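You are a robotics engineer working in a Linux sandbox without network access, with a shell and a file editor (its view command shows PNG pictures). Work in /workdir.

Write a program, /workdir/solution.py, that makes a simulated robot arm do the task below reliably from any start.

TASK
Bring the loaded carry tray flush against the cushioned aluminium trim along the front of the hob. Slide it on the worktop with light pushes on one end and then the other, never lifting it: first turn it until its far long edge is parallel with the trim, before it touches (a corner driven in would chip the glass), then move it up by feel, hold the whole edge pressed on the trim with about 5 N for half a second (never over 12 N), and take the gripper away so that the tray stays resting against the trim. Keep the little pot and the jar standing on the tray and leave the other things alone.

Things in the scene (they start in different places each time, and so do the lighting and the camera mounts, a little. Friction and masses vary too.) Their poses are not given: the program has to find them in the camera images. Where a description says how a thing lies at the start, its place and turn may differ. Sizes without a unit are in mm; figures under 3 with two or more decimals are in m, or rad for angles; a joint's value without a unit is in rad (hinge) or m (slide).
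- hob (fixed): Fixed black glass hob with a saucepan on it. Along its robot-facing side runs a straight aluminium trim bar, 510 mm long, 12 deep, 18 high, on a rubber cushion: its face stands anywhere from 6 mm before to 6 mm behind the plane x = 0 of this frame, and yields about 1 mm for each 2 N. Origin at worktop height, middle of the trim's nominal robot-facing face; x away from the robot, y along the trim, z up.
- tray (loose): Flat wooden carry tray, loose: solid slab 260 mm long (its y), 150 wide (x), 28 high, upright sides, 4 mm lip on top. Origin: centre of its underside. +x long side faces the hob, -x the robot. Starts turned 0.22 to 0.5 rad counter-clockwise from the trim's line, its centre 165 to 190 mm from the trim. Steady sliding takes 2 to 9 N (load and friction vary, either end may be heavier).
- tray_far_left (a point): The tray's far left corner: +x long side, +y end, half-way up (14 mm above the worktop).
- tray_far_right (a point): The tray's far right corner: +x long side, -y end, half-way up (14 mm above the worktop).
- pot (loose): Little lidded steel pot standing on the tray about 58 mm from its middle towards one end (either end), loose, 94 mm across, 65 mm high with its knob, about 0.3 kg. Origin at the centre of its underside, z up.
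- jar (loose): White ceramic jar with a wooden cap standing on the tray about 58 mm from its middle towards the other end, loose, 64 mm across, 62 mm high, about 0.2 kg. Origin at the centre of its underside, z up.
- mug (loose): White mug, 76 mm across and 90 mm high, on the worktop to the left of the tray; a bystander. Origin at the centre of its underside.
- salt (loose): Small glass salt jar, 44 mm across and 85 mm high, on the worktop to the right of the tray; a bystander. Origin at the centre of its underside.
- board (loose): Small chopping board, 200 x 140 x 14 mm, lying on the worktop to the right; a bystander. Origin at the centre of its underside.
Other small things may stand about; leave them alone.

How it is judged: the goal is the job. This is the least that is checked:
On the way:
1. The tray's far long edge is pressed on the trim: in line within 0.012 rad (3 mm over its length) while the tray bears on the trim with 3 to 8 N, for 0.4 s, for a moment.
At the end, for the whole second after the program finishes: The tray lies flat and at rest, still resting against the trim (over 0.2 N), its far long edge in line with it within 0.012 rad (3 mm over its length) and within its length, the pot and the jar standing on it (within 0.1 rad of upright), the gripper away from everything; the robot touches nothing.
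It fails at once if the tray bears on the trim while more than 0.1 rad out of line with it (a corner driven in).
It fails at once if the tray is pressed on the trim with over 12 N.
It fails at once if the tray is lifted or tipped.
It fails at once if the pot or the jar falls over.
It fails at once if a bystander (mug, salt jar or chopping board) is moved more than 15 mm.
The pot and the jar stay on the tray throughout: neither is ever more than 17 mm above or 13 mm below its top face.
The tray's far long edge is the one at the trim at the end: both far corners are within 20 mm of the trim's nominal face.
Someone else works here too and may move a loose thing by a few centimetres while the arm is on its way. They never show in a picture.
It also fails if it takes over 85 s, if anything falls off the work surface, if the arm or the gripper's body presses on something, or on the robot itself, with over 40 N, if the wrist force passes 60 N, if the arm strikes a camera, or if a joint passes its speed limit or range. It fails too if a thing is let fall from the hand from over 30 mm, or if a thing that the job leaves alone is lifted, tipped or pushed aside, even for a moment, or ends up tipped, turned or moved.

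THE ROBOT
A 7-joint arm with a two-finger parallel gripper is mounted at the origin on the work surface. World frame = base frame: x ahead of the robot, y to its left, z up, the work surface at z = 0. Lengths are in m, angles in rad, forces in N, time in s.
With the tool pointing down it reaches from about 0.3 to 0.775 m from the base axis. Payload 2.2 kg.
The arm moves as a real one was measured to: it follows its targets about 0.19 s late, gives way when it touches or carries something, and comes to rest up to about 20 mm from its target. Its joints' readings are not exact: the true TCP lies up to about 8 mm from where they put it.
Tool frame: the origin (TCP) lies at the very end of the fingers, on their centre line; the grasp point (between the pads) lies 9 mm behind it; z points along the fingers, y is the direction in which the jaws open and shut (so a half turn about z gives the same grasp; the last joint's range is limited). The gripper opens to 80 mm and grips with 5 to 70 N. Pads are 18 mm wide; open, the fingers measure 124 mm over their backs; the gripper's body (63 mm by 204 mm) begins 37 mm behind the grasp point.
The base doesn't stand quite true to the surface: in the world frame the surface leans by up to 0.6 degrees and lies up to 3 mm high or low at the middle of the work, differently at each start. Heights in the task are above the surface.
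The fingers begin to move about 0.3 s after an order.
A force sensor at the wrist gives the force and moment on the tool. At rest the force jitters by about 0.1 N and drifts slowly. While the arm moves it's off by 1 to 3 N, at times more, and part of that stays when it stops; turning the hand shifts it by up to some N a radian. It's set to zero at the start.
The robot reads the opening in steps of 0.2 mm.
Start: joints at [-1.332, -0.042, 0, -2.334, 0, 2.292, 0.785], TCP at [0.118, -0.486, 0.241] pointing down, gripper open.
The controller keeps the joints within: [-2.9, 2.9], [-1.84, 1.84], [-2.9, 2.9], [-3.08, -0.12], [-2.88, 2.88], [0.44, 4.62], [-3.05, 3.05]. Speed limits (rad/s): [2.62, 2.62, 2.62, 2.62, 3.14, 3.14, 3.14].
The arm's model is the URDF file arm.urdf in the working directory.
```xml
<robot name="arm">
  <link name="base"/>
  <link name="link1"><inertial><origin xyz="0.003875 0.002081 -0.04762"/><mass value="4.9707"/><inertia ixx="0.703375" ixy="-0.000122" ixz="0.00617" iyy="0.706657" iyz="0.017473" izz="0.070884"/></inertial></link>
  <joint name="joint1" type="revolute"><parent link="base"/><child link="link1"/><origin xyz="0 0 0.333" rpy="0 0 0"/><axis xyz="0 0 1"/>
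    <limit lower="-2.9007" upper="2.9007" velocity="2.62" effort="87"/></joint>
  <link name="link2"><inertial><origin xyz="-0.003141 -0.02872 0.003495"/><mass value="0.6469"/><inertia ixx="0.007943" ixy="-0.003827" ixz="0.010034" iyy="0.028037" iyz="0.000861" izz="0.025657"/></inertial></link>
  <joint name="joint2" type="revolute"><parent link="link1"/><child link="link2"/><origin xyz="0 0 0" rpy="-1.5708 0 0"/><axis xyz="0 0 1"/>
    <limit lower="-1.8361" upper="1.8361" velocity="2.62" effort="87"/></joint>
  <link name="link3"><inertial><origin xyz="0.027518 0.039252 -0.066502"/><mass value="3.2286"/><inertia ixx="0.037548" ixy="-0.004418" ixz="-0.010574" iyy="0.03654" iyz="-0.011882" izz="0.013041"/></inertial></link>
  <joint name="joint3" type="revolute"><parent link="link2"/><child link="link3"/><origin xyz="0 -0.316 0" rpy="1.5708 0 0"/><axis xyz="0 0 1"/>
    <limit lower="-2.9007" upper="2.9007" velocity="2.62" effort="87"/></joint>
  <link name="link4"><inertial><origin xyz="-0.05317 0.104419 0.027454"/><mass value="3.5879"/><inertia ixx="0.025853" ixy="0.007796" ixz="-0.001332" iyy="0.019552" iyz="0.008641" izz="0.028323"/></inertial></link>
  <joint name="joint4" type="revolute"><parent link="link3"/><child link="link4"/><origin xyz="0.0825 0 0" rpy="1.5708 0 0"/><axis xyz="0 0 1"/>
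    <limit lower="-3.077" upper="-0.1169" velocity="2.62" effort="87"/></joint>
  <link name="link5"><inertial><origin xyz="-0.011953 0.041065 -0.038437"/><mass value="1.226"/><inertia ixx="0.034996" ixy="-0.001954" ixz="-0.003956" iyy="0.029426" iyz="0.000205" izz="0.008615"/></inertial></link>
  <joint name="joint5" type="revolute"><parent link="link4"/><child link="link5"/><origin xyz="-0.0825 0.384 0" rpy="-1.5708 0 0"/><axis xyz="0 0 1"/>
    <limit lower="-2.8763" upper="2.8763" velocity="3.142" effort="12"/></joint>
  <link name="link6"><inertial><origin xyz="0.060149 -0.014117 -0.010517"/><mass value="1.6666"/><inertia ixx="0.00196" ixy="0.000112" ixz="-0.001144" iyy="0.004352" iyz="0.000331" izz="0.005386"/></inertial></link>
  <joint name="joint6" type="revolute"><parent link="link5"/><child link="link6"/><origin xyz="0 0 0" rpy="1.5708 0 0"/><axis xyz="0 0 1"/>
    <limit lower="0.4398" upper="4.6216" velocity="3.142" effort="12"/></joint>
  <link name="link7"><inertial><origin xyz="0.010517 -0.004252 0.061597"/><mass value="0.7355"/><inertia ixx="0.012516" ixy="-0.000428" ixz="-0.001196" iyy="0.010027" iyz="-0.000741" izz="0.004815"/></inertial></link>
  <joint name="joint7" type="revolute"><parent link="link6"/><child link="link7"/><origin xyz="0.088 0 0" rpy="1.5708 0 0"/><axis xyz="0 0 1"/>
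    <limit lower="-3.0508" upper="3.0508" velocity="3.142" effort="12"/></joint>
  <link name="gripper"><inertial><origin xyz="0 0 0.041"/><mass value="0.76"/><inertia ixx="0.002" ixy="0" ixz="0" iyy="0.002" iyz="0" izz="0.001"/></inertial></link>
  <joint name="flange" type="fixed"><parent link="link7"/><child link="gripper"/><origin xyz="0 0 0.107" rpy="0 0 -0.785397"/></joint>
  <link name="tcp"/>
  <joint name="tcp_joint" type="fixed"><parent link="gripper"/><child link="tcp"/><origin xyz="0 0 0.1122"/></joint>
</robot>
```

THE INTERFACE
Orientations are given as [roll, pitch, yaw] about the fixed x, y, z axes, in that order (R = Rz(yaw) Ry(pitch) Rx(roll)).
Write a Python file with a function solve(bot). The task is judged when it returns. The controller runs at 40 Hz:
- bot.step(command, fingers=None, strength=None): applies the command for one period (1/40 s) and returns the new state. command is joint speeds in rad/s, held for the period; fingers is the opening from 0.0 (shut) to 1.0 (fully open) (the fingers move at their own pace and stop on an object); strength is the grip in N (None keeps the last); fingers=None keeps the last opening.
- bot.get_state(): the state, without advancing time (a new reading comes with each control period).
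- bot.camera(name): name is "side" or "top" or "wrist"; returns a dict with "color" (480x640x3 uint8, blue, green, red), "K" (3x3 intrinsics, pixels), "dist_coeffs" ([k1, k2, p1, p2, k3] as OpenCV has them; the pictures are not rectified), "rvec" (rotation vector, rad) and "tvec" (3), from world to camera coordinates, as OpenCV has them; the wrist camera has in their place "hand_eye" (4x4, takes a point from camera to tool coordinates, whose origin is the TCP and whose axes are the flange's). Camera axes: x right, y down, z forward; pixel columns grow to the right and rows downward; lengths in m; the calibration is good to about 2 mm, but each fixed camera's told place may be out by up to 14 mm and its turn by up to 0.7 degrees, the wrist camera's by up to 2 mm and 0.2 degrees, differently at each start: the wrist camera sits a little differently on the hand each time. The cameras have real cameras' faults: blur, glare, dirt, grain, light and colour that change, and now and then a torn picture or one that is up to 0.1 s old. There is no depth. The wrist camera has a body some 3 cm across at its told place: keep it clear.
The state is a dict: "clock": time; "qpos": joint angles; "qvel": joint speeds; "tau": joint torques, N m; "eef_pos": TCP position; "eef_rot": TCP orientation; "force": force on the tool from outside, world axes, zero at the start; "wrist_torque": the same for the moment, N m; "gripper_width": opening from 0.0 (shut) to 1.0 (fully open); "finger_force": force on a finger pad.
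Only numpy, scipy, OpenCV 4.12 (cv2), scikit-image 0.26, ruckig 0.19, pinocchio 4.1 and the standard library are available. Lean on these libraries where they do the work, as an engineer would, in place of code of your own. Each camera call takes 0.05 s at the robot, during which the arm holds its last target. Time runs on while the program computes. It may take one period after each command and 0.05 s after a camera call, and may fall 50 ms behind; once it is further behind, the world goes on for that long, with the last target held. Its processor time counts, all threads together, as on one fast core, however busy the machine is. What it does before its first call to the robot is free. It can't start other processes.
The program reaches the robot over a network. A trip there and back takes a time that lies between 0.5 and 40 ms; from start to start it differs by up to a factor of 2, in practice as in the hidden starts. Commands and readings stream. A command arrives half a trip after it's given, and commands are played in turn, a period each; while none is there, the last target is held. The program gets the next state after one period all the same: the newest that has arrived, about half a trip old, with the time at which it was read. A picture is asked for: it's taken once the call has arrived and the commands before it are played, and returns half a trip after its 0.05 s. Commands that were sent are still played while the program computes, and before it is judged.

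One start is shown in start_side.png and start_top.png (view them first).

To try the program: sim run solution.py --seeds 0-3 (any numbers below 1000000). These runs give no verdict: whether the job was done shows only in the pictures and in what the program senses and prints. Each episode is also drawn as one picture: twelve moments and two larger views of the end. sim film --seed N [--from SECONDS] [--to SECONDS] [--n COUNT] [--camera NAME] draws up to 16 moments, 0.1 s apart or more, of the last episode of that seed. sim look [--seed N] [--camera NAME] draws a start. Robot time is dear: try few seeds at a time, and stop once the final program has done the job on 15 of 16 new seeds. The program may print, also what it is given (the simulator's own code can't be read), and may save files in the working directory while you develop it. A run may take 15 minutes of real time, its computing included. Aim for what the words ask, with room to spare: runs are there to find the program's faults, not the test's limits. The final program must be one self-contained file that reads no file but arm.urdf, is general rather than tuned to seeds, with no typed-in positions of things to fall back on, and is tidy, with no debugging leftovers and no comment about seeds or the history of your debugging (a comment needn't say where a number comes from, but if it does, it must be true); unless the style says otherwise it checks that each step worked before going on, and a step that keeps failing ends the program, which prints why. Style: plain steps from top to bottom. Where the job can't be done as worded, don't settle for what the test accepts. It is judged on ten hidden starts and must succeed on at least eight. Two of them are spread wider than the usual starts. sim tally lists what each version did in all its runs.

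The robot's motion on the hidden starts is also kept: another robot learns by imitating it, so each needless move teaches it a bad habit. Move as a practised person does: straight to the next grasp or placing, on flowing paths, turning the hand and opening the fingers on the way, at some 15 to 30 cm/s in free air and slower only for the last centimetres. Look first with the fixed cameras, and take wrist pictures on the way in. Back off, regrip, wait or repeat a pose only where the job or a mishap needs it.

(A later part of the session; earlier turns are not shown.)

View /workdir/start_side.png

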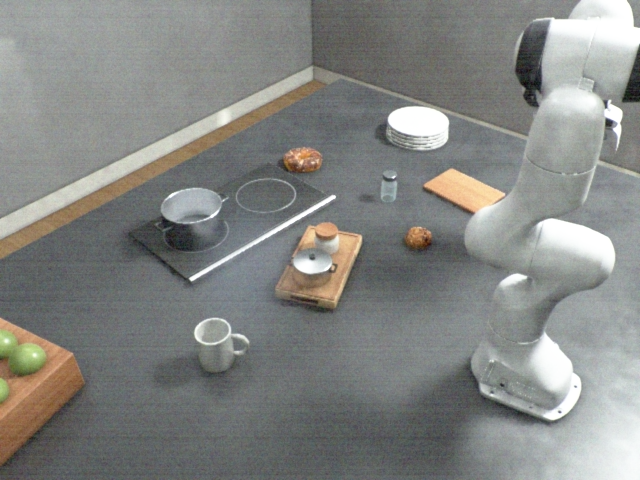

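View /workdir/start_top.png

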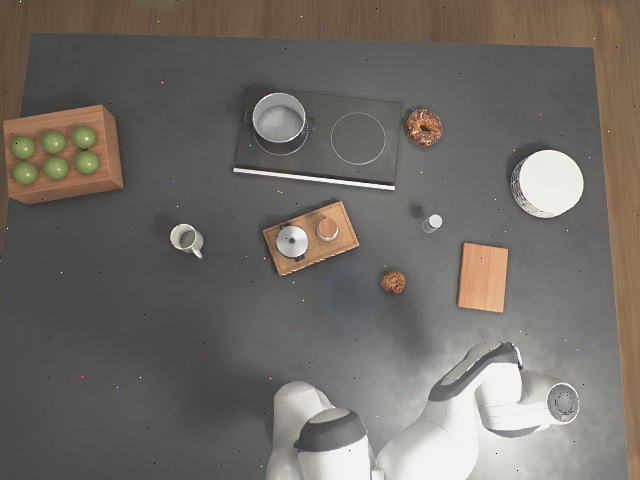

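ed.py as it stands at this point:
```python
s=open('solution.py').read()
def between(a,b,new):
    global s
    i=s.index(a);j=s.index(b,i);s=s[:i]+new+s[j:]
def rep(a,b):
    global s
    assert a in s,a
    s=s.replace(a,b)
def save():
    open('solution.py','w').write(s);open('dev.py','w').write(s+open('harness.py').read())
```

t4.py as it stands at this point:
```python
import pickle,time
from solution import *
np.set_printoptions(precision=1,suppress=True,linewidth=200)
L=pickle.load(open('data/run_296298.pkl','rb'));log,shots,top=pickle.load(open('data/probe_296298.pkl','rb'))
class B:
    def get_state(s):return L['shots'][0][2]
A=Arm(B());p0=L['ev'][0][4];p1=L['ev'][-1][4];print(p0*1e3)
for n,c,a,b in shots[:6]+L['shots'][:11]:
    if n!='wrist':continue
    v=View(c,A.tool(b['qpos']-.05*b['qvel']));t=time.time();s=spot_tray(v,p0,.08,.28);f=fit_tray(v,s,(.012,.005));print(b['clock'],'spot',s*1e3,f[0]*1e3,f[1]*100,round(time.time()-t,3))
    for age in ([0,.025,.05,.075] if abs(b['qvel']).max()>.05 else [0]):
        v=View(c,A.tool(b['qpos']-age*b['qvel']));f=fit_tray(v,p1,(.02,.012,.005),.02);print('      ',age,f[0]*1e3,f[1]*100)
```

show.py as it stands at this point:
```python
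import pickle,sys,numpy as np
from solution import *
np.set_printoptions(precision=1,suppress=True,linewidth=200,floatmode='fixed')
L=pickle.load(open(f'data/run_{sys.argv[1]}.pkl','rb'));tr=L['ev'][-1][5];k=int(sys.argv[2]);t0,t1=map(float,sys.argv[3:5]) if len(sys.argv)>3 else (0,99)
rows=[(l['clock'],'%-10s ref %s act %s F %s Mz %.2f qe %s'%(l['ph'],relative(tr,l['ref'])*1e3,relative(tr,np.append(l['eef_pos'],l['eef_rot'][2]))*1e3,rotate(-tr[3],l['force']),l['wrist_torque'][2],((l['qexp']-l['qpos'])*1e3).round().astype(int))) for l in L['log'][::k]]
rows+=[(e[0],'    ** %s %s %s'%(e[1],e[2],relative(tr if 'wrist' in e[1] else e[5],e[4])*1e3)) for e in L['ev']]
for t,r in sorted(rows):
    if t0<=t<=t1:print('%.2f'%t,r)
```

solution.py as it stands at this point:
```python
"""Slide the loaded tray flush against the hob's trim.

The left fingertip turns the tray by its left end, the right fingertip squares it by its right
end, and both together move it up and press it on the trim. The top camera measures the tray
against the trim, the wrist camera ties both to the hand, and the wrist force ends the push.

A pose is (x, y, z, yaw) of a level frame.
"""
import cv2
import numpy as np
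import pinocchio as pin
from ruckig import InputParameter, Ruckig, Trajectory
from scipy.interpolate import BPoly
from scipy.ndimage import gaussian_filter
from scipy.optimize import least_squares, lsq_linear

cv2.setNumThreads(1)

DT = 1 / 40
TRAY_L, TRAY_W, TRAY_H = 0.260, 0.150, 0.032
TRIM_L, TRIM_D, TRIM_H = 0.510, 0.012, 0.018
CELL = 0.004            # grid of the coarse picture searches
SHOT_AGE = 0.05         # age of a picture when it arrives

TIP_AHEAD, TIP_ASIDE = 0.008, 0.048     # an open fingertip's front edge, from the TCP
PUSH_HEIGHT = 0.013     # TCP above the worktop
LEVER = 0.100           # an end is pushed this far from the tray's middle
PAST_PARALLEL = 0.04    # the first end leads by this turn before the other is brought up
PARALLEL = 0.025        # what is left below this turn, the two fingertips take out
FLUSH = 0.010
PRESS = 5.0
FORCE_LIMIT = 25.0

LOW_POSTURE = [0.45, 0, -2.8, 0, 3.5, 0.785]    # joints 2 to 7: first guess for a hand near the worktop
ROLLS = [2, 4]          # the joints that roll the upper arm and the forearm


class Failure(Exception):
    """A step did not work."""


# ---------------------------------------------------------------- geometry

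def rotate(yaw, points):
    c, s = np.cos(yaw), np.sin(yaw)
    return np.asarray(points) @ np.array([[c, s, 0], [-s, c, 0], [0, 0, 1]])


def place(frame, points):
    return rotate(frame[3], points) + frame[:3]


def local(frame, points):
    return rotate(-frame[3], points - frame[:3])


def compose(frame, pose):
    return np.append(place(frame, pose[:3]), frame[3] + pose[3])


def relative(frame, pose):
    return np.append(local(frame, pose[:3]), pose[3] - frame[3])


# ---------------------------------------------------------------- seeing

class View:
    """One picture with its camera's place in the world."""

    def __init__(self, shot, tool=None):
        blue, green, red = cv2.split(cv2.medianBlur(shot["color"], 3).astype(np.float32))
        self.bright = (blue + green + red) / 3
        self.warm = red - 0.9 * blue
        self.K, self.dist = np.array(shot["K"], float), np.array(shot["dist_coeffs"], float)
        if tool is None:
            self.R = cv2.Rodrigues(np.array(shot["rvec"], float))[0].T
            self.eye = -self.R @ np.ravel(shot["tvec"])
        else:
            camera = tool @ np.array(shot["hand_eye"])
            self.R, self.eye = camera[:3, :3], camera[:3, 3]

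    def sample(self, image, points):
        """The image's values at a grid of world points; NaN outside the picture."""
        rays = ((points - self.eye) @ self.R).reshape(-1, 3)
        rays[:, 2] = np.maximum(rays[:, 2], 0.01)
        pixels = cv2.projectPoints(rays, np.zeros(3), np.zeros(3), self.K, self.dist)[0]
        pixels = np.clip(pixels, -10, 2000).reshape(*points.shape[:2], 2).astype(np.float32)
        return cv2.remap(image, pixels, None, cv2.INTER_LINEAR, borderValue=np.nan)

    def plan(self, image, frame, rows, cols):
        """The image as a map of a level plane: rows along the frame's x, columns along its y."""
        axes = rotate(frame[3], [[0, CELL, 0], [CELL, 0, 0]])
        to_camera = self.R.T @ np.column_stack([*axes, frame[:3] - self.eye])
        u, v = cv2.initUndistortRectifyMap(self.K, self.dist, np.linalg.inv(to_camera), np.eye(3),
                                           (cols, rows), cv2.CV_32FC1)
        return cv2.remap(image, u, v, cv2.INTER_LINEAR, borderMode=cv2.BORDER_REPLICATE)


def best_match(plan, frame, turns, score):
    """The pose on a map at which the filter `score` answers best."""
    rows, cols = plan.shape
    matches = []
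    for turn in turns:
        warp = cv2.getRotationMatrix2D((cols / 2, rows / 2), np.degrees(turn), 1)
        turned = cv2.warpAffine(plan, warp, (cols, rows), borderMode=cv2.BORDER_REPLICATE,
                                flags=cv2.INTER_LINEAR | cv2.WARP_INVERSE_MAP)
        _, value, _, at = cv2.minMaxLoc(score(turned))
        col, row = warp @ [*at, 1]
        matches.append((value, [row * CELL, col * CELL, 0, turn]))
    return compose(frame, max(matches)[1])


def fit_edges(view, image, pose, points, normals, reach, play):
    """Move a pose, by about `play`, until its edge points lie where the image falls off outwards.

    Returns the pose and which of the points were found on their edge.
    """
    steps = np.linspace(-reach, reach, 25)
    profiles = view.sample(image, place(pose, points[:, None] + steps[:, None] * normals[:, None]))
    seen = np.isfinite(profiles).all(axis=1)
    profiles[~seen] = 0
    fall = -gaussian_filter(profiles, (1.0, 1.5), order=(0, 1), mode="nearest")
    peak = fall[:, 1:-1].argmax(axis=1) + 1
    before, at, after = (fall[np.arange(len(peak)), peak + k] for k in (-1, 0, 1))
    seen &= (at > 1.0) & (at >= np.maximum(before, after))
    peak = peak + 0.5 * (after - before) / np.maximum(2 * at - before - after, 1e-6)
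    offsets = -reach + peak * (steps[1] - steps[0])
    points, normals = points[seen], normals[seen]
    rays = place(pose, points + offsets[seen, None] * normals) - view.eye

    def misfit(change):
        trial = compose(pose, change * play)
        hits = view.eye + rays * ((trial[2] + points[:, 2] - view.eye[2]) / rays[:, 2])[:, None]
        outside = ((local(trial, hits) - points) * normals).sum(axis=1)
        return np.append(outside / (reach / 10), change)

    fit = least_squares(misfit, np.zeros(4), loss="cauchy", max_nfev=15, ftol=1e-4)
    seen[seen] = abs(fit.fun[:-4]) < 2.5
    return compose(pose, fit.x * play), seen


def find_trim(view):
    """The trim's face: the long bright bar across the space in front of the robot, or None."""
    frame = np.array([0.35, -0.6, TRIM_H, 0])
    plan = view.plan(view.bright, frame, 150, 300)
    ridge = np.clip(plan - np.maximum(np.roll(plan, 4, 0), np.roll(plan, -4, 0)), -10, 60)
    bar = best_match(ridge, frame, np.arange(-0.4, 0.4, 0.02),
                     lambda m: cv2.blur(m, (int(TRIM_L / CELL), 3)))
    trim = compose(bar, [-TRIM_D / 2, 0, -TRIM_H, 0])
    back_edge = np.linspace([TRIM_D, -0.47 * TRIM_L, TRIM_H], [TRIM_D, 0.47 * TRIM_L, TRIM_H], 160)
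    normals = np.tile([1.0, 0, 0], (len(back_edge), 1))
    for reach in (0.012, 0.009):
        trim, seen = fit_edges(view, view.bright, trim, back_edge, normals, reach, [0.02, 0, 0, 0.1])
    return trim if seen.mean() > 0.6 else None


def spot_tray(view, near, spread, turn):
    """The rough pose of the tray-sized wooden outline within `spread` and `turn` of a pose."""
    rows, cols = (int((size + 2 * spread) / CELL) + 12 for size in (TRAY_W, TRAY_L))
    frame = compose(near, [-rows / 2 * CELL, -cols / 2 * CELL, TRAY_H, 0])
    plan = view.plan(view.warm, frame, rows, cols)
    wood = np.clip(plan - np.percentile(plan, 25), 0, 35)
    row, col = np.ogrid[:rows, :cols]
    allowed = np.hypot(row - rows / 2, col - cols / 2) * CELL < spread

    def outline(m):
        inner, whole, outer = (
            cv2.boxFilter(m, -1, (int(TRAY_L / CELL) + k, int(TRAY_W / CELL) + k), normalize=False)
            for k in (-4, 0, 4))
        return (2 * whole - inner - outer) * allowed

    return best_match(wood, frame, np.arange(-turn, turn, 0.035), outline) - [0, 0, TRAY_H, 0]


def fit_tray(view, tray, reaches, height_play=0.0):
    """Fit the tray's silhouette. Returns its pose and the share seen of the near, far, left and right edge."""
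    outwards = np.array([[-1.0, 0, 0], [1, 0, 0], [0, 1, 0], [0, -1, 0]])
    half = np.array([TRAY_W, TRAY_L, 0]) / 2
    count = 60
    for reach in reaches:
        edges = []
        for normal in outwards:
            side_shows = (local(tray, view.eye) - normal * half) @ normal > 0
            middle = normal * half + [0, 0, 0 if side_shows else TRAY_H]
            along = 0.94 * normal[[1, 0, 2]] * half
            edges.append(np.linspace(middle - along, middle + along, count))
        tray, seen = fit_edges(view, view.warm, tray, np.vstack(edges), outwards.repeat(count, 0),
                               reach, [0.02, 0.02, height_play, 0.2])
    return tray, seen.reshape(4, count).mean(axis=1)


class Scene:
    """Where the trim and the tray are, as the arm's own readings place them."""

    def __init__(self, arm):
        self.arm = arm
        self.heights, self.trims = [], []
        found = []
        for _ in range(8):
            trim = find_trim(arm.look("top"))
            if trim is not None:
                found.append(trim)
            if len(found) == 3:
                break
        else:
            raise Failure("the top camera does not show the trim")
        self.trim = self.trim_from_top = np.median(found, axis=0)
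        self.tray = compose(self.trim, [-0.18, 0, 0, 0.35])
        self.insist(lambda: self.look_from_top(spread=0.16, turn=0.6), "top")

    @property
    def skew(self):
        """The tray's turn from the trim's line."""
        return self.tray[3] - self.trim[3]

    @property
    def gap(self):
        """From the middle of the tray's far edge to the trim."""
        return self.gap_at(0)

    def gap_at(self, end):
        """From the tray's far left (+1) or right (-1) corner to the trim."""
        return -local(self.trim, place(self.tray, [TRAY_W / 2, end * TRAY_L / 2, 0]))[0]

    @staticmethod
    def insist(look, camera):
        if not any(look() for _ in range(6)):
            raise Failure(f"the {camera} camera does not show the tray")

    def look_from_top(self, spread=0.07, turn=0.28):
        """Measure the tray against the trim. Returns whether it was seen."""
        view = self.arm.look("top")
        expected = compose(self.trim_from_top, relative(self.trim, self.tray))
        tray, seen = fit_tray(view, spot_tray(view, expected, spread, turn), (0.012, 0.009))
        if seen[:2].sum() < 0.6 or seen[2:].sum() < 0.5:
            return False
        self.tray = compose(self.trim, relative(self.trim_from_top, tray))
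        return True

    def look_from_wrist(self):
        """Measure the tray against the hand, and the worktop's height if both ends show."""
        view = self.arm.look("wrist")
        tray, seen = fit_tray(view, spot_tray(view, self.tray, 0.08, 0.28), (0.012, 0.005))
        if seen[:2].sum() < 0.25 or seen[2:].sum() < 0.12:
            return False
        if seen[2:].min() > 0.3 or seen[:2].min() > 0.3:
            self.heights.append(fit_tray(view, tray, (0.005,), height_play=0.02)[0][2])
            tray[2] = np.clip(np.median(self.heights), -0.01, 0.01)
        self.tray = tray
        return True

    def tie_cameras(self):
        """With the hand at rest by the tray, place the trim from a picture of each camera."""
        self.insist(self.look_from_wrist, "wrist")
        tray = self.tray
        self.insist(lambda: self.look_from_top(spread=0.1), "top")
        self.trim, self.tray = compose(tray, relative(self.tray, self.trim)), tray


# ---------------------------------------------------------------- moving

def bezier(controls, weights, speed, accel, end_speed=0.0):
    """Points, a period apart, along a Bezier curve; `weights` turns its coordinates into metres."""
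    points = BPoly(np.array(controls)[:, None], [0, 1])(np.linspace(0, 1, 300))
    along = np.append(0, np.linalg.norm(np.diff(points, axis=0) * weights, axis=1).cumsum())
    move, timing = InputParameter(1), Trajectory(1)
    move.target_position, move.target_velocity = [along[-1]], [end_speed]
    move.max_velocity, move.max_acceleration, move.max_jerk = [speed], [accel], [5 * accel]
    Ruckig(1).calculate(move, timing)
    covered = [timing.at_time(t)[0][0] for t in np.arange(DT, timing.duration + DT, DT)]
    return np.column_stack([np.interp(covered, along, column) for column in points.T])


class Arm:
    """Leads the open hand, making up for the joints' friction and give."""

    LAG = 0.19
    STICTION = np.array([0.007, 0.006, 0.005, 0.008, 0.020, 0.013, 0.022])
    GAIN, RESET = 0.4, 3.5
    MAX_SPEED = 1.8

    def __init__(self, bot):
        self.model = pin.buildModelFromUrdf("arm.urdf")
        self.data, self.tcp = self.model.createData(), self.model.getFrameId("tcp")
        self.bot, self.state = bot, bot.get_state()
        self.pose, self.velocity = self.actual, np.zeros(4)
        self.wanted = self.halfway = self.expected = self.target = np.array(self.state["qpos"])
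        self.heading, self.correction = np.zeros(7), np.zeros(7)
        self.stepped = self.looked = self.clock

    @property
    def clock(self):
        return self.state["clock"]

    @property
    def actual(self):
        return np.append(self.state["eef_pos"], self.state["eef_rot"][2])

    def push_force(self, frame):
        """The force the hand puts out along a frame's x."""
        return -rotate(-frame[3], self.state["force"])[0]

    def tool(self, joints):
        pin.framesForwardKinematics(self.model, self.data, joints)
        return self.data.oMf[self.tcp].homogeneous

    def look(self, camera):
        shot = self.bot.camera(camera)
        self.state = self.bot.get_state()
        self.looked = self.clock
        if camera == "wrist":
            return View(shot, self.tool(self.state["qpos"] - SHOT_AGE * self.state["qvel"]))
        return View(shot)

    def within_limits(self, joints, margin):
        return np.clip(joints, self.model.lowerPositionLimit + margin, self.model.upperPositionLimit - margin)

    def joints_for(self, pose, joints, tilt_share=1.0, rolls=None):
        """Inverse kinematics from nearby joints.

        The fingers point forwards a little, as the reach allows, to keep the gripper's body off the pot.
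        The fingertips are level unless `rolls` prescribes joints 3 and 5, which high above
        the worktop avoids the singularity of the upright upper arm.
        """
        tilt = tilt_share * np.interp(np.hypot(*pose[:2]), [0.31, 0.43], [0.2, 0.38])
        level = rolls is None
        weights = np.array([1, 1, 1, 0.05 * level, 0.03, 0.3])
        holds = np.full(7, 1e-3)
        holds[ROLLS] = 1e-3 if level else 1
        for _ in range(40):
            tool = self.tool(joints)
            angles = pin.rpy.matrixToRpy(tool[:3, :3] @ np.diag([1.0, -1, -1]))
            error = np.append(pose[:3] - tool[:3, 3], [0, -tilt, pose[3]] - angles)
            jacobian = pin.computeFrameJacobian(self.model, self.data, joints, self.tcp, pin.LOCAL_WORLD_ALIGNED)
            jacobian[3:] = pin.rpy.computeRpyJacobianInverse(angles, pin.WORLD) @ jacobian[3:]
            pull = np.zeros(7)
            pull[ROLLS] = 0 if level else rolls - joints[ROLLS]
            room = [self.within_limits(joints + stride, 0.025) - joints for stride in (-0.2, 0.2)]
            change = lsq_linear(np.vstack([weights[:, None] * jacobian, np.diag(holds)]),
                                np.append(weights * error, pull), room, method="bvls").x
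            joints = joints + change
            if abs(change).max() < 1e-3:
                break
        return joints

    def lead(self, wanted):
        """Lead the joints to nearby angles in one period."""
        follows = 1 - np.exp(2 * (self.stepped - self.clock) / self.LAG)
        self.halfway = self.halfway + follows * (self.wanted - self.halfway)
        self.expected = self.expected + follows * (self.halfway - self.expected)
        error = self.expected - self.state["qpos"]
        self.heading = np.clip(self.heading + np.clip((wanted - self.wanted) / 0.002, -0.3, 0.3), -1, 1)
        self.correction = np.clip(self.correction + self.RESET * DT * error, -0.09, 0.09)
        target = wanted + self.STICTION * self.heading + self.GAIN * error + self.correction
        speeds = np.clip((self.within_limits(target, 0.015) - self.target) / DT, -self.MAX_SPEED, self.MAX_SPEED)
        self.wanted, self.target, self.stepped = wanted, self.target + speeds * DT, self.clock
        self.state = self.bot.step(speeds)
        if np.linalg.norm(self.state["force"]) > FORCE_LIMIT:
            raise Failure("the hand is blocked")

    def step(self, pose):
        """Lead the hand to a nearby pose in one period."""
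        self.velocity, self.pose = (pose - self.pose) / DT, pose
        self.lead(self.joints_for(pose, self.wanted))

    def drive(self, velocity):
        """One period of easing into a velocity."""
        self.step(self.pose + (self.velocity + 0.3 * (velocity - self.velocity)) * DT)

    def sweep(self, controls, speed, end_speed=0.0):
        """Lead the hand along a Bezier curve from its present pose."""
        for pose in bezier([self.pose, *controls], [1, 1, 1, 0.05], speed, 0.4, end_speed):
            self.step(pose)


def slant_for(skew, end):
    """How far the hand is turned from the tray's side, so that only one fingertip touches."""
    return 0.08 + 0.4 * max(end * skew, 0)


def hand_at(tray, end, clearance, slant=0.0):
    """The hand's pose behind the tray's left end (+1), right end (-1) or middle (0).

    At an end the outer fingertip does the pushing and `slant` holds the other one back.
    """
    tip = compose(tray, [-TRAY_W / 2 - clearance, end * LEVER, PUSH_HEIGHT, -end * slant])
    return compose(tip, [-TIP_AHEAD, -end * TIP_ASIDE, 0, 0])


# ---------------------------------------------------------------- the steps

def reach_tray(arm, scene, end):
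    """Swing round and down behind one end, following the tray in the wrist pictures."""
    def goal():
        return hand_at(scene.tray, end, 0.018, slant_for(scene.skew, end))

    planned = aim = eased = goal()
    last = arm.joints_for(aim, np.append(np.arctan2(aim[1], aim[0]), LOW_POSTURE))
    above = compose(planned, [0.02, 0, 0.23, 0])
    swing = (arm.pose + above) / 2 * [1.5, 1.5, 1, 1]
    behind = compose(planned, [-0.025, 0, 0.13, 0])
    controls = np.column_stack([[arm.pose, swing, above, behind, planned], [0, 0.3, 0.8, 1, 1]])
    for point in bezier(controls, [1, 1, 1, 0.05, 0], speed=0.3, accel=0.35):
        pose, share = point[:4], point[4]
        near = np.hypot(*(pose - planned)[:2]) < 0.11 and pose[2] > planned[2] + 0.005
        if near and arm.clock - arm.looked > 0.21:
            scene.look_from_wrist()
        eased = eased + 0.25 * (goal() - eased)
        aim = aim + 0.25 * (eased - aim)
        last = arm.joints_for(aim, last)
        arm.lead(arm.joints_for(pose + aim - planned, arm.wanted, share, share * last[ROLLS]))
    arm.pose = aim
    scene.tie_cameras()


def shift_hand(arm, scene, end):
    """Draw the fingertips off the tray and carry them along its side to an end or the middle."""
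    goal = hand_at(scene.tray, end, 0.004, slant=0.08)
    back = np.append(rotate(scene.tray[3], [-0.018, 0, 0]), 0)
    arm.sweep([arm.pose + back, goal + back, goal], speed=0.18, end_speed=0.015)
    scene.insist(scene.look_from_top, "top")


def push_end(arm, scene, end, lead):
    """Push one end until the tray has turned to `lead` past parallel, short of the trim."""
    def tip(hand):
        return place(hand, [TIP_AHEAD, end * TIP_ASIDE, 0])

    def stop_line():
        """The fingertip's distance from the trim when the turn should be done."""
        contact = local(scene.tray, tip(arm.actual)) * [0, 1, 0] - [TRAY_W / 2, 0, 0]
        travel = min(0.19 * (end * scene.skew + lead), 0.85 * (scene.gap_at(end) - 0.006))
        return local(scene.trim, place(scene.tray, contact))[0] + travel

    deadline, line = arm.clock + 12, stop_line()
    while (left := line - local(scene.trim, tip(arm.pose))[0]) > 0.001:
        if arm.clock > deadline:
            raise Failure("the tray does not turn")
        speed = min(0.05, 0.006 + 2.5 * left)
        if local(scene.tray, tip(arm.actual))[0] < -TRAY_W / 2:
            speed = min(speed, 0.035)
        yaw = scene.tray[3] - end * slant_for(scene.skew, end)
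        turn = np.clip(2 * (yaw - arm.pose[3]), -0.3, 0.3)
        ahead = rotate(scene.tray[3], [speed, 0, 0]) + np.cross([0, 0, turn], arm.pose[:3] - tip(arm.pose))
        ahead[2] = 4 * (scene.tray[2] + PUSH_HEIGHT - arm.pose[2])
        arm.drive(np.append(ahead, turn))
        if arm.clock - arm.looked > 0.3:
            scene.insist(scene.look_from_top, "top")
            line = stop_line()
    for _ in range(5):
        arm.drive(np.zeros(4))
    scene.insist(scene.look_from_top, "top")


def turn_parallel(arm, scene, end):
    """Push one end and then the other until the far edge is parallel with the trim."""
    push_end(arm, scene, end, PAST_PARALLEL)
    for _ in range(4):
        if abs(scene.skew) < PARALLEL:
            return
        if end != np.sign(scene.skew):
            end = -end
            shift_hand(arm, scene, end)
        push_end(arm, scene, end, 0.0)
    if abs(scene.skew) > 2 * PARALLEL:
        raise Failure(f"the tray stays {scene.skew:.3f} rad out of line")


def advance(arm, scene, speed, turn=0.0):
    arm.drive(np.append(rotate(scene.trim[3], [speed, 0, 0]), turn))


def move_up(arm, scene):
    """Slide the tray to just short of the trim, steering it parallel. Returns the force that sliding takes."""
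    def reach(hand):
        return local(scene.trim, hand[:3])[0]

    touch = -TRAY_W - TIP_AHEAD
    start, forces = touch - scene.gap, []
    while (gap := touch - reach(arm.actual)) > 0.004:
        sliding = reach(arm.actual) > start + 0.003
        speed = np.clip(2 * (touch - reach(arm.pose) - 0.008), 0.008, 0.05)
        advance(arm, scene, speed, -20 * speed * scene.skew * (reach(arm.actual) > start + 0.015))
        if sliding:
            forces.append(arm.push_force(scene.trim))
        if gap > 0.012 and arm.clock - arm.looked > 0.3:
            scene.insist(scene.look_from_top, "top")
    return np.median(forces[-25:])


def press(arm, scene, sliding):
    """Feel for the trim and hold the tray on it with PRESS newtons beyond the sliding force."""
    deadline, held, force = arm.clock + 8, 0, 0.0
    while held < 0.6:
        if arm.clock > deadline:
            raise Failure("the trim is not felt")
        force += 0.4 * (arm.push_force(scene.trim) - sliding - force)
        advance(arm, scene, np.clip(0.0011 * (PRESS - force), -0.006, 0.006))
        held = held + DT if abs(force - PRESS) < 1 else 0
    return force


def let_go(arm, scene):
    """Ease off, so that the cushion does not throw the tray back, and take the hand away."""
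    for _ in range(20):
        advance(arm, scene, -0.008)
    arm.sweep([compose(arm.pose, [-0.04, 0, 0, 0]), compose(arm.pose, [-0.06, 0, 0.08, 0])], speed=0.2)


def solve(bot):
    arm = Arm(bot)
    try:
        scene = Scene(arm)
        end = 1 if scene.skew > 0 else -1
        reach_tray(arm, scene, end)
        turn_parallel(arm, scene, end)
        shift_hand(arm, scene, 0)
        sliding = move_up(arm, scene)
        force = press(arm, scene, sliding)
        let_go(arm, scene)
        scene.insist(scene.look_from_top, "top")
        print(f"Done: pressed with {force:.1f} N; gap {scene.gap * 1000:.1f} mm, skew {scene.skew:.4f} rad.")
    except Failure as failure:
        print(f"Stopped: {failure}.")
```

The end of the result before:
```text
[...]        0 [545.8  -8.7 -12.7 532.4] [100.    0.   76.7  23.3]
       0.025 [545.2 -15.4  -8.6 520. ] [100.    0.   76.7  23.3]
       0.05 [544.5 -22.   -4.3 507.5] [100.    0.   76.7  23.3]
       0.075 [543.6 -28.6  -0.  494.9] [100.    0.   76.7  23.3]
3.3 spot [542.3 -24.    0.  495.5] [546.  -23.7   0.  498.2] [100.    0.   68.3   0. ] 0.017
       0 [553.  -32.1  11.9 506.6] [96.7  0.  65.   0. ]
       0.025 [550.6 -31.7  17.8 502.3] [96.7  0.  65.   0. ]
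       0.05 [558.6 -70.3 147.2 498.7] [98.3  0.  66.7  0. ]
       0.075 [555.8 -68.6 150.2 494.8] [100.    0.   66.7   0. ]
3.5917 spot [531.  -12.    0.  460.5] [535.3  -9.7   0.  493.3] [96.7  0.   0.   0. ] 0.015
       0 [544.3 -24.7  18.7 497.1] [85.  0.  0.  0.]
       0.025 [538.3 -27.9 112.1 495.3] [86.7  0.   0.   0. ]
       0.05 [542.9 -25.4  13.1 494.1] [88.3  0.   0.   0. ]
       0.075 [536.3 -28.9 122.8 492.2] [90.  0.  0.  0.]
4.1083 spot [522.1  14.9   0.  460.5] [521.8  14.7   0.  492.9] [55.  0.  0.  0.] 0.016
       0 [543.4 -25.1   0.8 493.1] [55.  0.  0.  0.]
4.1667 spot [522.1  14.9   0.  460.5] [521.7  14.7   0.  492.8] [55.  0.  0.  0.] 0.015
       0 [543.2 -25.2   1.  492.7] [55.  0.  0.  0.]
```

```bash
cd /workdir; cat > e3.py <<'E'
from ed import *
rep("SHOT_AGE = 0.05 ","SHOT_AGE = 0.075")
rep("cv2.INTER_LINEAR, borderMode=cv2.BORDER_REPLICATE)","cv2.INTER_LINEAR, borderValue=np.nan)")
rep("(cols, rows), borderMode=cv2.BORDER_REPLICATE,","(cols, rows), borderValue=np.nan,")
rep("cv2.blur(m, (int","cv2.blur(cv2.patchNaNs(m), (int")
rep("        return np.append(outside / (reach / 10), change)","        return np.append(np.sign(outside) * np.sqrt(np.log1p((10 * outside / reach) ** 2)), change)")
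rep('loss="cauchy", max_nfev=15','max_nfev=12')
rep("abs(fit.fun[:-4]) < 2.5","abs(fit.fun[:-4]) < 1.4")
rep("    def misfit(change):\n",'    def misfit(change):\n        """Cauchy-weighted distances from the edges, and the change itself."""\n')
between("    wood = np.clip","\n\ndef fit_tray",'''    row, col = np.ogrid[:rows, :cols]
    distance = np.hypot(row - rows / 2, col - cols / 2) * CELL / spread
    likely = (distance < 1) * (1 - 0.15 * distance)
    size = round(TRAY_W / CELL), round(TRAY_L / CELL)

    def outline(turned):
        total = 0
        for axis, edge in enumerate([(size[1], 1), (1, size[0])]):
            rise = np.clip(cv2.patchNaNs(np.roll(turned, -1, axis) - np.roll(turned, 1, axis)), -30, 30)
            rise = cv2.boxFilter(rise, -1, edge, normalize=False)
            total = total + np.roll(rise, size[axis] // 2, axis) - np.roll(rise, -(size[axis] // 2), axis)
        return total * likely

    return best_match(plan, frame, np.arange(-turn, turn, 0.035), outline) - [0, 0, TRAY_H, 0]
''')
between("        if seen[:2].sum() < 0.25","        self.tray = tray\n        return True",'''        if seen[:2].sum() < 0.25:
            return False
        if seen[2:].max() < 0.2:
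            tray = compose(tray, relative(tray, self.tray) * [0, 1, 0, 0])
        elif seen[2:].min() > 0.15 or seen[:2].min() > 0.15 or view.eye[2] > 0.2:
            scaled, seen = fit_tray(view, tray, (0.015, 0.005), height_play=0.01)
            if seen[2:].min() > 0.2:
                self.heights.append(scaled[2])
                tray = scaled
                tray[2] = np.clip(np.median(self.heights), -0.009, 0.009)
''')
rep("seen[2:].min() > 0.15 or seen[:2].min() > 0.15 or ","")
rep("[0.02, 0, 0.23, 0]","[0.09, 0, 0.26, 0]");rep("[-0.025, 0, 0.13, 0]","[-0.035, 0, 0.14, 0]")
rep("[:2]) < 0.11 and","[:2]) < 0.14 and")
save()
E
python3 e3.py; python3 t4.py | grep spot;  sim run dev.py --seeds 1; python3 show.py 296298 5 2 99
```

```text
4.125 spot [544.2 -27.5   0.  495.5] [544.8 -31.3   0.  486.7] [100.   41.7 100.    0. ] 0.031
6.6917 spot [547.7 -25.6   0.  495.5] [548.5 -25.8   0.  495.3] [66.7  0.  91.7 26.7] 0.022
8.875 spot [544.2 -27.5   0.  495.5] [547.9 -26.5   0.  495.1] [80.  0. 45.  0.] 0.02
10.9417 spot [540.7 -29.4   0.  495.5] [547.9 -25.9   0.  496.1] [65.  0. 30.  0.] 0.018
2.425 spot [528.5 -22.6   0.  530.5] [538.  -21.9   0.  502.5] [86.7  0.   0.   3.3] 0.017
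2.7167 spot [539.4 -25.5   0.  530.5] [540.7 -21.9   0.  505.7] [86.7  0.   0.   8.3] 0.02
3.0083 spot [542.3 -24.    0.  495.5] [544.8 -23.6   0.  506.6] [100.   0.  75.   0.] 0.018
3.3 spot [543.9 -18.6   0.  495.5] [546.  -23.7   0.  498.2] [100.    0.   68.3   0. ] 0.018
3.5917 spot [532.8  -6.4   0.  495.5] [533.4  -6.1   0.  493.1] [98.3  0.   0.   0. ] 0.017
4.1083 spot [532.7  -6.2   0.  530.5] [532.9  -6.1   0.  492.7] [56.7  0.   0.   0. ] 0.017
4.1667 spot [532.7  -6.2   0.  530.5] [532.9  -6.1   0.  492.9] [56.7  0.   0.   0. ] 0.016
seed 1: ran (17.37 s, 0.07 s of it while the program computed)
  peaks (forces smoothed over 0.04 s; joint_speed as a share of its limit): {'wrist_N': 16.41, 'joint_speed': 0.32}
  printed:
     4.38 reach_tray [1] skew 0.3742 gap 106.7  [-0.1] [ 0.017  -0.0126  0.      0.0311] [ 0.543 -0.026 -0.     0.492]
     8.10 push_end   [1.   0.04] skew -0.0159 gap 50.5 
     9.14 shift_hand [0] skew -0.0176 gap 50.2 
    11.86 move_up    [] skew -0.0288 gap 16.5 8.2822
    14.16 press      [8.28] skew -0.0288 gap 16.5 5.813
    15.93 let_go     [] skew -0.0288 gap 16.5 
    Done: pressed with 5.8 N; gap -4.1 mm, skew 0.0031 rad.
    tag 296298 start [-0.176  0.028  0.     0.374]
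seed 1 drawn, picture: /workdir/pics/film_16_1.png
1 run
2.01 reach_tray ref [-358.0 -168.4  244.6 -528.1] act [-386.9 -208.9  246.5 -659.7] F [ 0.6  0.2 -0.3] Mz 0.02 qe [-15   3   0   6   3  -7   2]
2.13 reach_tray ref [-339.6 -136.4  240.9 -428.5] act [-364.5 -178.7  245.1 -560.6] F [-0.3  1.9 -0.1] Mz 0.01 qe [-16   4  -1   6   3  -7   1]
2.26 reach_tray ref [-324.2 -103.1  235.1 -329.3] act [-345.0 -146.6  242.1 -460.7] F [2.0 1.4 0.1] Mz 0.02 qe [-17   5  -1   7   3  -8   0]
2.40     ** look_from_wrist True [-183.3   20.5    0.0  362.0]
2.45 reach_tray ref [-311.3  -73.5  226.4 -229.8] act [-322.0  -95.9  233.6 -310.6] F [1.1 1.4 0.2] Mz 0.09 qe [-20   6  -1  12   4 -13  -1]
2.58 reach_tray ref [-300.5  -53.5  213.6 -130.1] act [-315.7  -73.5  227.3 -241.7] F [ 0.8  2.4 -0.3] Mz 0.03 qe [-21  15  -1  19  -2  -7  -1]
2.69     ** look_from_wrist True [-181.4   23.6    0.0  365.7]
2.77 reach_tray ref [-295.9  -27.7  195.3  -40.4] act [-307.8  -53.7  215.2 -131.9] F [-0.1  1.8  0.6] Mz 0.07 qe [ -2  26   4  25   7 -11   2]
2.89 reach_tray ref [-297.1   -1.7  170.3   33.1] act [-303.5  -38.4  202.4  -72.3] F [-0.1  0.5  1.0] Mz -0.03 qe [ 4 23  5 19  4 -5  4]
2.98     ** look_from_wrist True [-179.7   20.6    0.0  363.2]
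3.08 reach_tray ref [-302.0   16.4  139.4   83.1] act [-299.7    1.0  171.0   41.8] F [-0.1  2.1 -1.2] Mz 0.05 qe [-10  10  -2  20   6 -21   3]
3.21 reach_tray ref [-306.9   25.8  107.0  109.4] act [-303.7   17.2  149.4   83.0] F [ 1.1  1.4 -0.6] Mz 0.04 qe [-13  16  -4  23   7 -13  -3]
3.27     ** look_from_wrist True [-176.7   25.6   -0.1  371.9]
3.40 reach_tray ref [-308.4   31.6   78.1  122.8] act [-311.1   26.1  112.5  109.2] F [-0.0  0.6  0.0] Mz 0.01 qe [ -2   9   0  24   1 -19   4]
3.57     ** look_from_wrist True [-176.5   27.6   -0.1  375.7]
3.59 reach_tray ref [-307.6   34.5   54.2  128.6] act [-310.3   28.1   79.8  123.5] F [-0.0  1.0 -0.5] Mz 0.02 qe [  6  10   4  15   0 -16  10]
3.72 reach_tray ref [-305.7   36.4   35.8  131.4] act [-307.3   30.2   58.1  126.8] F [ 0.3  1.0 -0.1] Mz 0.02 qe [  4 -16   5  -3  -1 -17  10]
3.86     ** look_from_wrist True [-176.2   27.7   -0.1  374.5]
3.91 reach_tray ref [-303.5   37.3   23.0  132.4] act [-304.0   34.2   31.0  128.2] F [-0.5  1.2 -0.4] Mz 0.03 qe [ -2 -29   6 -14  -1 -13   4]
4.03 reach_tray ref [-301.7   37.9   15.6  132.4] act [-302.7   35.5   18.9  126.7] F [-0.1  1.7 -0.6] Mz 0.04 qe [ -3 -37   6 -18  -1 -14   1]
4.16 reach_tray ref [-301.0   38.1   13.1  132.3] act [-301.1   35.1   12.6  123.1] F [ 0.3  1.1 -0.1] Mz 0.02 qe [ -1 -31   6 -18   0 -11  -2]
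4.33     ** look_from_wrist True [-176.5   27.6   -0.1  374.2]
4.38     ** look_from_top True [-176.5   27.6   -0.1  374.2]
4.41 push_end   ref [-300.7   38.2   12.9  132.5] act [-299.0   35.6   10.6  124.0] F [-0.3  1.2  0.3] Mz 0.02 qe [  2 -14   3 -12   1  -2  -4]
4.53 push_end   ref [-297.6   39.4   12.9  134.6] act [-298.8   36.4   10.7  125.2] F [-0.1  0.9 -0.1] Mz 0.02 qe [  2 -11   1 -10   1  -1  -4]
4.66 push_end   ref [-293.6   40.9   12.9  136.9] act [-297.9   37.5   11.2  125.3] F [-0.1  0.4 -0.1] Mz 0.00 qe [ 3 -8  0 -5  0 -2 -4]
4.78     ** look_from_top True [-176.5   27.6   -0.1  374.1]
4.85 push_end   ref [-289.5   42.5   12.9  138.8] act [-293.5   40.6   12.9  126.9] F [0.5 1.1 0.5] Mz 0.02 qe [ 7 -2 -7  0 -5 -1 -2]
4.97 push_end   ref [-285.3   44.1   12.9  140.3] act [-290.7   41.0   13.9  128.5] F [-0.0  0.5  0.4] Mz 0.01 qe [ 9  2 -7  2 -5 -1 -1]
5.10 push_end   ref [-281.2   45.7   12.9  141.4] act [-288.5   42.2   13.9  131.5] F [0.1 1.0 0.3] Mz 0.01 qe [ 8  3 -4  5 -3 -5  0]
5.17     ** look_from_top True [-176.5   27.5   -0.1  374.2]
5.29 push_end   ref [-277.1   47.3   12.9  142.2] act [-284.6   46.0   11.9  136.5] F [-3.8 -0.8  3.2] Mz 0.14 qe [  0  -3   0   6  -3 -10   0]
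5.42 push_end   ref [-271.9   49.3   12.9  142.8] act [-284.3   46.0   11.1  137.1] F [-5.6 -0.5  4.4] Mz 0.28 qe [ 3 -2  2 12 -1 -9  3]
5.53     ** look_from_top True [-176.5   27.6   -0.1  373.6]
5.61 push_end   ref [-266.2   51.5   12.9  143.2] act [-279.5   48.7   11.1  145.2] F [-4.6  1.0  0.9] Mz 0.30 qe [ 6  2  1 15  3 -3  7]
5.73 push_end   ref [-260.4   53.8   12.9  143.5] act [-273.0   52.3   11.4  147.4] F [-3.9  1.7 -0.7] Mz 0.28 qe [ 0  3 -1  9 -1  5  5]
5.90     ** look_from_top True [-163.3   28.6   -0.1  265.9]
5.92 push_end   ref [-254.6   56.0   12.9  142.7] act [-260.1   57.6   11.3  146.2] F [-3.6  2.3 -1.5] Mz 0.29 qe [-7 -3 -2 -2 -4  5 -2]
6.05 push_end   ref [-249.2   57.9   12.9  131.7] act [-254.5   59.3   11.2  145.2] F [-3.8  2.1  0.2] Mz 0.38 qe [-7 -6 -3 -6 -2  3 -3]
6.17 push_end   ref [-243.8   59.6   12.9  119.3] act [-252.3   59.4   11.2  136.4] F [-4.9  3.1 -0.3] Mz 0.46 qe [-1 -5 -3  0  0  0  0]
6.29     ** look_from_top True [-157.4   25.5   -0.1  204.9]
6.37 push_end   ref [-238.3   61.1   12.9  106.6] act [-245.7   59.4   11.9  113.4] F [-3.6  2.2 -1.9] Mz 0.31 qe [ 4 -1 -5  2 -8  3  1]
6.49 push_end   ref [-232.9   62.5   12.9   91.8] act [-240.0   59.7   12.6  104.1] F [-3.1  1.8 -1.8] Mz 0.30 qe [ 5 -1 -4 -2 -5  4  0]
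6.66     ** look_from_top True [-147.0   22.2   -0.1  133.1]
6.68 push_end   ref [-227.4   63.8   12.9   78.8] act [-231.7   61.8   12.7   85.7] F [-3.7  1.3 -1.5] Mz 0.22 qe [ 0 -1 -1 -3 -5  1 -1]
6.81 push_end   ref [-222.1   64.8   12.9   62.0] act [-226.9   63.6   12.7   77.1] F [-3.0  2.0 -1.8] Mz 0.20 qe [-4 -3  1 -6 -5  1 -3]
6.93 push_end   ref [-217.4   65.6   12.9   46.7] act [-223.6   64.3   12.7   63.5] F [-4.1  2.1 -1.1] Mz 0.20 qe [-1 -2 -1 -3 -3  1 -3]
7.03     ** look_from_top True [-138.8   20.9   -0.1   67.8]
7.12 push_end   ref [-213.9   66.2   12.9   30.4] act [-218.1   65.6   12.9   42.9] F [-3.8  1.7 -1.2] Mz 0.06 qe [-3  0  0 -1 -5  2 -4]
7.25 push_end   ref [-211.5   66.6   12.9   13.7] act [-215.2   66.1   12.9   30.6] F [-4.2  1.8 -1.3] Mz 0.13 qe [-1  0  0 -1 -3  2 -4]
7.42     ** look_from_top True [-131.2   19.5   -0.1   27.4]
7.44 push_end   ref [-209.8   66.8   12.9   -0.2] act [-211.2   66.9   12.9   10.6] F [-3.9  1.8 -1.3] Mz 0.14 qe [-2 -1  0 -1 -3  0 -2]
7.57 push_end   ref [-208.2   67.0   12.9  -14.5] act [-209.2   67.5   12.9    1.3] F [-4.0  1.8 -1.3] Mz 0.16 qe [-4 -2  1 -3 -3  0 -3]
7.69 push_end   ref [-206.9   67.2   12.9  -26.8] act [-208.1   67.7   12.9   -9.1] F [-3.4  1.9 -1.4] Mz 0.24 qe [-2 -1  0 -2 -1 -1 -2]
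7.78     ** look_from_top True [-127.5   18.9   -0.1   -0.9]
7.88 push_end   ref [-206.0   67.3   12.9  -38.1] act [-206.2   68.2   13.1  -23.9] F [-2.7  2.0 -1.8] Mz 0.22 qe [-3 -1  0 -2 -2  0 -1]
8.01 push_end   ref [-205.6   67.4   12.9  -44.4] act [-205.3   68.3   13.0  -32.9] F [-3.0  2.3 -1.2] Mz 0.26 qe [-3 -1  0 -3 -1  0 -1]
8.10     ** look_from_top True [-125.5   18.3   -0.1  -15.9]
8.20 shift_hand ref [-205.9   67.4   12.9  -44.8] act [-205.1   68.5   12.9  -42.8] F [-3.0  2.4 -1.0] Mz 0.25 qe [-3 -1  0 -1 -1 -1 -2]
8.32 shift_hand ref [-209.3   66.7   12.9  -44.4] act [-205.1   68.4   12.9  -43.5] F [-3.2  2.7 -0.9] Mz 0.33 qe [-2 -1  0 -3  0  0 -2]
8.45 shift_hand ref [-216.3   60.8   12.9  -40.7] act [-205.1   68.4   12.9  -42.9] F [-2.7  2.2 -1.0] Mz 0.24 qe [ -6  -4   1 -10  -2   5  -3]
8.57 shift_hand ref [-221.7   48.1   12.9  -33.0] act [-205.2   67.6   13.4  -21.6] F [ 0.2  2.3 -0.1] Mz 0.11 qe [-20  -8   6 -21   4   8   0]
8.70 shift_hand ref [-222.8   33.7   12.9  -24.3] act [-208.4   57.2   14.0   -8.8] F [0.5 1.9 0.0] Mz 0.05 qe [-26 -10  14 -23   9   0   0]
8.82 shift_hand ref [-219.2   23.0   12.9  -17.9] act [-216.0   37.0   12.7   -9.6] F [-0.0  0.3 -0.1] Mz 0.02 qe [ -4  -8  12 -14  17  -2   5]
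8.95 shift_hand ref [-214.5   20.0   12.9  -16.1] act [-220.6   17.0   13.0  -14.6] F [-0.5 -0.0 -0.3] Mz -0.04 qe [ 31  -4   2  -2  24 -11  14]
9.07 shift_hand ref [-212.5   19.7   12.9  -15.9] act [-221.9    9.6   13.1  -19.2] F [-0.5 -0.7 -0.0] Mz -0.06 qe [ 42   0  -5   8  20 -13  18]
9.14     ** look_from_top True [-125.2   18.3   -0.1  -17.6]
9.27 move_up    ref [-208.4   19.7   12.9  -15.9] act [-214.6   21.1   14.3    2.6] F [ 0.3  1.8 -0.1] Mz 0.05 qe [ 17   4 -12   7  11  -4  16]
9.39 move_up    ref [-202.5   19.7   12.9  -15.9] act [-210.6   24.5   15.3   -3.0] F [-0.3  1.4 -0.2] Mz 0.04 qe [  5   8 -10   9   5  -2   5]
9.51     ** look_from_top True [-125.3   18.3   -0.1  -17.3]
9.58 move_up    ref [-196.3   19.7   12.9  -15.9] act [-207.1   23.2   15.2  -38.8] F [-7.3  2.5  5.9] Mz 0.41 qe [  0  15  -7  16 -12   6 -15]
9.71 move_up    ref [-190.0   19.7   12.9  -15.9] act [-206.9   23.2   15.1  -40.9] F [-8.0  3.2  5.1] Mz 0.53 qe [  0  20  -5  29 -13   0 -14]
9.83 move_up    ref [-184.2   19.7   12.9  -15.9] act [-202.4   22.8   15.2  -37.8] F [-7.6  2.4  2.8] Mz 0.20 qe [ -1  22  -3  30 -12   5 -13]
9.90     ** look_from_top True [-120.5   17.4   -0.1  -26.5]
10.03 move_up    ref [-179.6   19.7   12.9  -15.6] act [-187.5   19.9   14.8  -34.8] F [-6.2  2.0  3.4] Mz 0.12 qe [ -2  10  -1   7 -10  10 -11]
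10.15 move_up    ref [-176.1   19.7   12.9  -14.2] act [-181.2   18.9   14.4  -34.2] F [-7.4  1.9  5.7] Mz 0.10 qe [ -3   4   1   1  -9   3 -11]
10.29     ** look_from_top True [-97.9  14.1  -0.1 -29.7]
10.34 move_up    ref [-173.5   19.7   12.9  -12.9] act [-177.1   18.4   14.3  -32.8] F [-7.5  1.5  4.9] Mz 0.05 qe [ -4   5   3   3  -9   0 -10]
10.47 move_up    ref [-171.5   19.7   12.9  -11.8] act [-175.3   18.3   14.3  -32.2] F [-7.7  1.3  4.8] Mz -0.02 qe [ -4   6   4   4  -9   1 -10]
10.59 move_up    ref [-170.1   19.7   12.9  -10.9] act [-173.3   18.2   14.1  -27.0] F [-7.7  0.8  4.8] Mz -0.18 qe [ -4   5   5   3  -5   2 -10]
10.68     ** look_from_top True [-91.4  13.9  -0.1 -28.8]
10.78 move_up    ref [-169.0   19.7   12.9  -10.3] act [-169.9   17.8   13.9  -16.3] F [-7.7  0.9  5.3] Mz -0.26 qe [-5  2  6 -1 -1  1 -5]
10.91 move_up    ref [-168.0   19.7   12.9   -9.7] act [-168.8   17.7   13.8  -12.5] F [-7.9  0.4  5.8] Mz -0.34 qe [-5  1  7 -1  0  0 -3]
11.03 move_up    ref [-167.0   19.7   12.9   -9.1] act [-168.3   17.7   13.7   -8.9] F [-8.0  0.1  5.8] Mz -0.40 qe [-5  2  8  0  1  0 -1]
11.16 move_up    ref [-166.0   19.7   12.9   -8.6] act [-167.7   17.6   13.7   -6.0] F [-8.0 -0.4  5.4] Mz -0.45 qe [-5  2  8  0  2  0  0]
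11.28 move_up    ref [-165.0   19.7   12.9   -8.0] act [-166.6   17.6   13.6   -3.7] F [-8.2 -0.7  5.8] Mz -0.48 qe [-3  2  6  0  3  1  2]
11.41 move_up    ref [-164.0   19.7   12.9   -7.4] act [-165.4   17.7   13.6   -1.9] F [-8.1 -0.7  5.8] Mz -0.46 qe [0 1 3 0 4 0 4]
11.53 move_up    ref [-163.0   19.7   12.9   -6.8] act [-164.3   17.7   13.7   -0.5] F [-8.3 -1.2  6.3] Mz -0.47 qe [ 2  1  2 -1  5  0  5]
11.66 move_up    ref [-162.0   19.7   12.9   -6.3] act [-163.5   17.8   13.6    0.6] F [-8.5 -1.4  6.3] Mz -0.48 qe [3 1 2 0 5 0 5]
11.78 move_up    ref [-161.0   19.7   12.9   -5.7] act [-162.4   18.0   13.6    1.6] F [-8.4 -1.5  6.0] Mz -0.51 qe [2 1 1 0 5 0 6]
11.91 press      ref [-160.0   19.7   12.9   -5.2] act [-161.3   18.3   13.6    2.8] F [-8.5 -1.7  6.5] Mz -0.53 qe [ 2  1  1 -1  5  0  6]
12.03 press      ref [-159.3   19.7   12.9   -5.1] act [-160.2   18.7   13.3    3.7] F [-8.0 -2.1  6.1] Mz -0.55 qe [ 2  0  1 -1  5  1  6]
12.16 press      ref [-158.6   19.7   12.9   -5.1] act [-159.3   19.2   12.8    4.2] F [-8.3 -1.7  6.4] Mz -0.56 qe [ 2 -1  0 -2  5  0  6]
12.28 press      ref [-157.8   19.7   12.9   -5.1] act [-158.7   19.4   12.6    4.4] F [-8.3 -1.6  6.3] Mz -0.52 qe [ 2 -2  0 -2  5 -1  6]
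12.41 press      ref [-157.2   19.7   12.9   -5.1] act [-158.2   19.5   12.6    4.7] F [-8.4 -1.6  6.2] Mz -0.51 qe [ 2 -1 -1 -1  5  0  6]
12.53 press      ref [-156.5   19.7   12.9   -5.1] act [-157.8   19.6   12.6    5.0] F [-8.9 -1.4  6.6] Mz -0.52 qe [ 2 -1 -1  0  5  0  6]
12.66 press      ref [-155.8   19.7   12.9   -5.1] act [-157.6   19.6   12.6    5.1] F [-9.3 -1.3  6.7] Mz -0.52 qe [ 2  0 -1  1  5  0  6]
12.78 press      ref [-155.3   19.7   12.9   -5.1] act [-157.4   19.6   12.6    5.2] F [-9.6 -1.2  6.6] Mz -0.51 qe [ 3  1 -1  2  6  1  6]
12.91 press      ref [-154.7   19.7   12.9   -5.1] act [-157.0   19.6   12.6    3.6] F [-9.9 -1.2  6.8] Mz -0.47 qe [ 3  1 -1  3  4  1  6]
13.03 press      ref [-154.3   19.7   12.9   -5.1] act [-156.7   19.6   12.7    0.9] F [-10.5  -1.3   7.0] Mz -0.41 qe [ 3  2 -2  4  2  1  6]
13.16 press      ref [-153.9   19.7   12.9   -5.1] act [-156.4   19.6   12.6   -1.3] F [-11.2  -1.4   7.1] Mz -0.34 qe [ 3  2 -2  4  1  1  5]
13.28 press      ref [-153.5   19.7   12.9   -5.1] act [-156.1   19.7   12.5   -2.7] F [-11.4  -1.2   7.2] Mz -0.28 qe [ 3  2 -2  4  0  1  4]
13.41 press      ref [-153.2   19.7   12.9   -5.1] act [-155.8   19.8   12.4   -3.8] F [-12.0  -1.4   7.2] Mz -0.25 qe [ 3  2 -2  5  0  1  3]
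13.53 press      ref [-153.0   19.7   12.9   -5.1] act [-155.5   19.7   12.5   -4.5] F [-12.4  -1.1   7.5] Mz -0.21 qe [ 4  2 -2  5  0  1  2]
13.66 press      ref [-152.9   19.7   12.9   -5.1] act [-155.3   19.8   12.4   -4.8] F [-12.8  -1.1   7.5] Mz -0.19 qe [ 4  2 -2  5  0  1  2]
13.78 press      ref [-152.8   19.7   12.9   -5.1] act [-155.1   19.7   12.5   -5.0] F [-13.2  -1.0   7.4] Mz -0.16 qe [ 4  2 -2  5  0  1  2]
13.91 press      ref [-152.8   19.7   12.9   -5.1] act [-154.8   19.7   12.5   -5.0] F [-13.5  -0.9   7.4] Mz -0.15 qe [ 4  2 -2  5  0  1  2]
14.03 press      ref [-152.8   19.7   12.9   -5.1] act [-154.6   19.7   12.5   -4.9] F [-13.9  -0.9   7.4] Mz -0.13 qe [ 4  2 -2  4  0  1  2]
14.16 press      ref [-152.9   19.7   12.9   -5.1] act [-154.4   19.7   12.5   -4.9] F [-14.2  -1.0   7.6] Mz -0.13 qe [ 4  1 -2  4  0  1  2]
14.28 let_go     ref [-153.5   19.7   12.9   -5.1] act [-154.4   19.6   12.5   -4.9] F [-14.2  -1.1   7.5] Mz -0.16 qe [ 4  1 -2  3  0  1  2]
14.41 let_go     ref [-154.4   19.7   12.9   -5.1] act [-154.4   19.6   12.5   -4.9] F [-14.3  -1.1   7.5] Mz -0.15 qe [ 3  1 -3  2  0  2  2]
14.53 let_go     ref [-155.4   19.7   12.9   -5.1] act [-154.4   19.7   12.5   -4.9] F [-14.3  -1.2   7.6] Mz -0.15 qe [ 3  0 -3 -1  0  3  2]
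14.66 let_go     ref [-156.4   19.7   12.9   -5.1] act [-154.4   19.6   12.5   -4.8] F [-14.3  -1.2   7.5] Mz -0.13 qe [ 3 -2 -3 -3  0  5  2]
14.78 let_go     ref [-157.1   19.7   13.0   -5.1] act [-154.4   19.6   12.5   -5.0] F [-14.3  -1.2   7.7] Mz -0.13 qe [ 3 -3 -3 -6 -1  7  1]
14.91 let_go     ref [-161.6   19.7   13.3   -5.1] act [-154.4   19.6   12.5   -4.9] F [-14.6  -0.6   7.4] Mz -0.09 qe [  2  -4  -4 -10  -1   9   1]
15.03 let_go     ref [-171.8   19.8   16.2   -5.1] act [-154.6   19.5   12.6   -5.3] F [-8.3 -0.4  2.2] Mz -0.05 qe [  1 -10  -4 -20  -2  11   1]
15.16 let_go     ref [-185.3   19.8   25.9   -5.1] act [-155.4   20.0   13.3   -5.9] F [-1.4 -0.2 -0.5] Mz -0.07 qe [ -4 -27  -3 -40  -5   3   0]
15.28 let_go     ref [-197.6   19.9   42.4   -5.1] act [-159.3   23.0   15.4    0.1] F [ 1.0  1.4 -0.5] Mz 0.03 qe [-17 -56   2 -62  -5 -20   0]
15.41 let_go     ref [-206.5   19.9   61.2   -5.1] act [-174.0   25.7   22.4   -3.1] F [ 1.1  1.2 -0.8] Mz 0.04 qe [-30 -68  11 -58 -10 -27  -2]
15.53 let_go     ref [-212.1   20.0   77.2   -5.1] act [-192.0   25.5   41.8  -18.4] F [-0.3  1.9 -0.6] Mz 0.04 qe [-20 -49   8 -29  -5 -33 -13]
15.66 let_go     ref [-215.1   20.0   87.7   -5.1] act [-208.1   20.5   67.7  -18.4] F [-0.7  1.6  0.0] Mz 0.01 qe [  7  -3  -5   3   4 -10 -11]
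15.78 let_go     ref [-216.3   20.0   92.2   -5.1] act [-219.1   15.6   90.6  -13.0] F [-0.2  0.4  0.3] Mz 0.00 qe [ 25  43 -15  26   6  17  -7]
15.91 let_go     ref [-216.4   20.0   92.9   -5.1] act [-224.2   16.9  102.5   -4.9] F [-0.4  0.8  1.0] Mz 0.01 qe [ 20  65 -15  38   2  23  -5]
16.00     ** look_from_top True [-70.9  17.2  -0.1   3.1]
```

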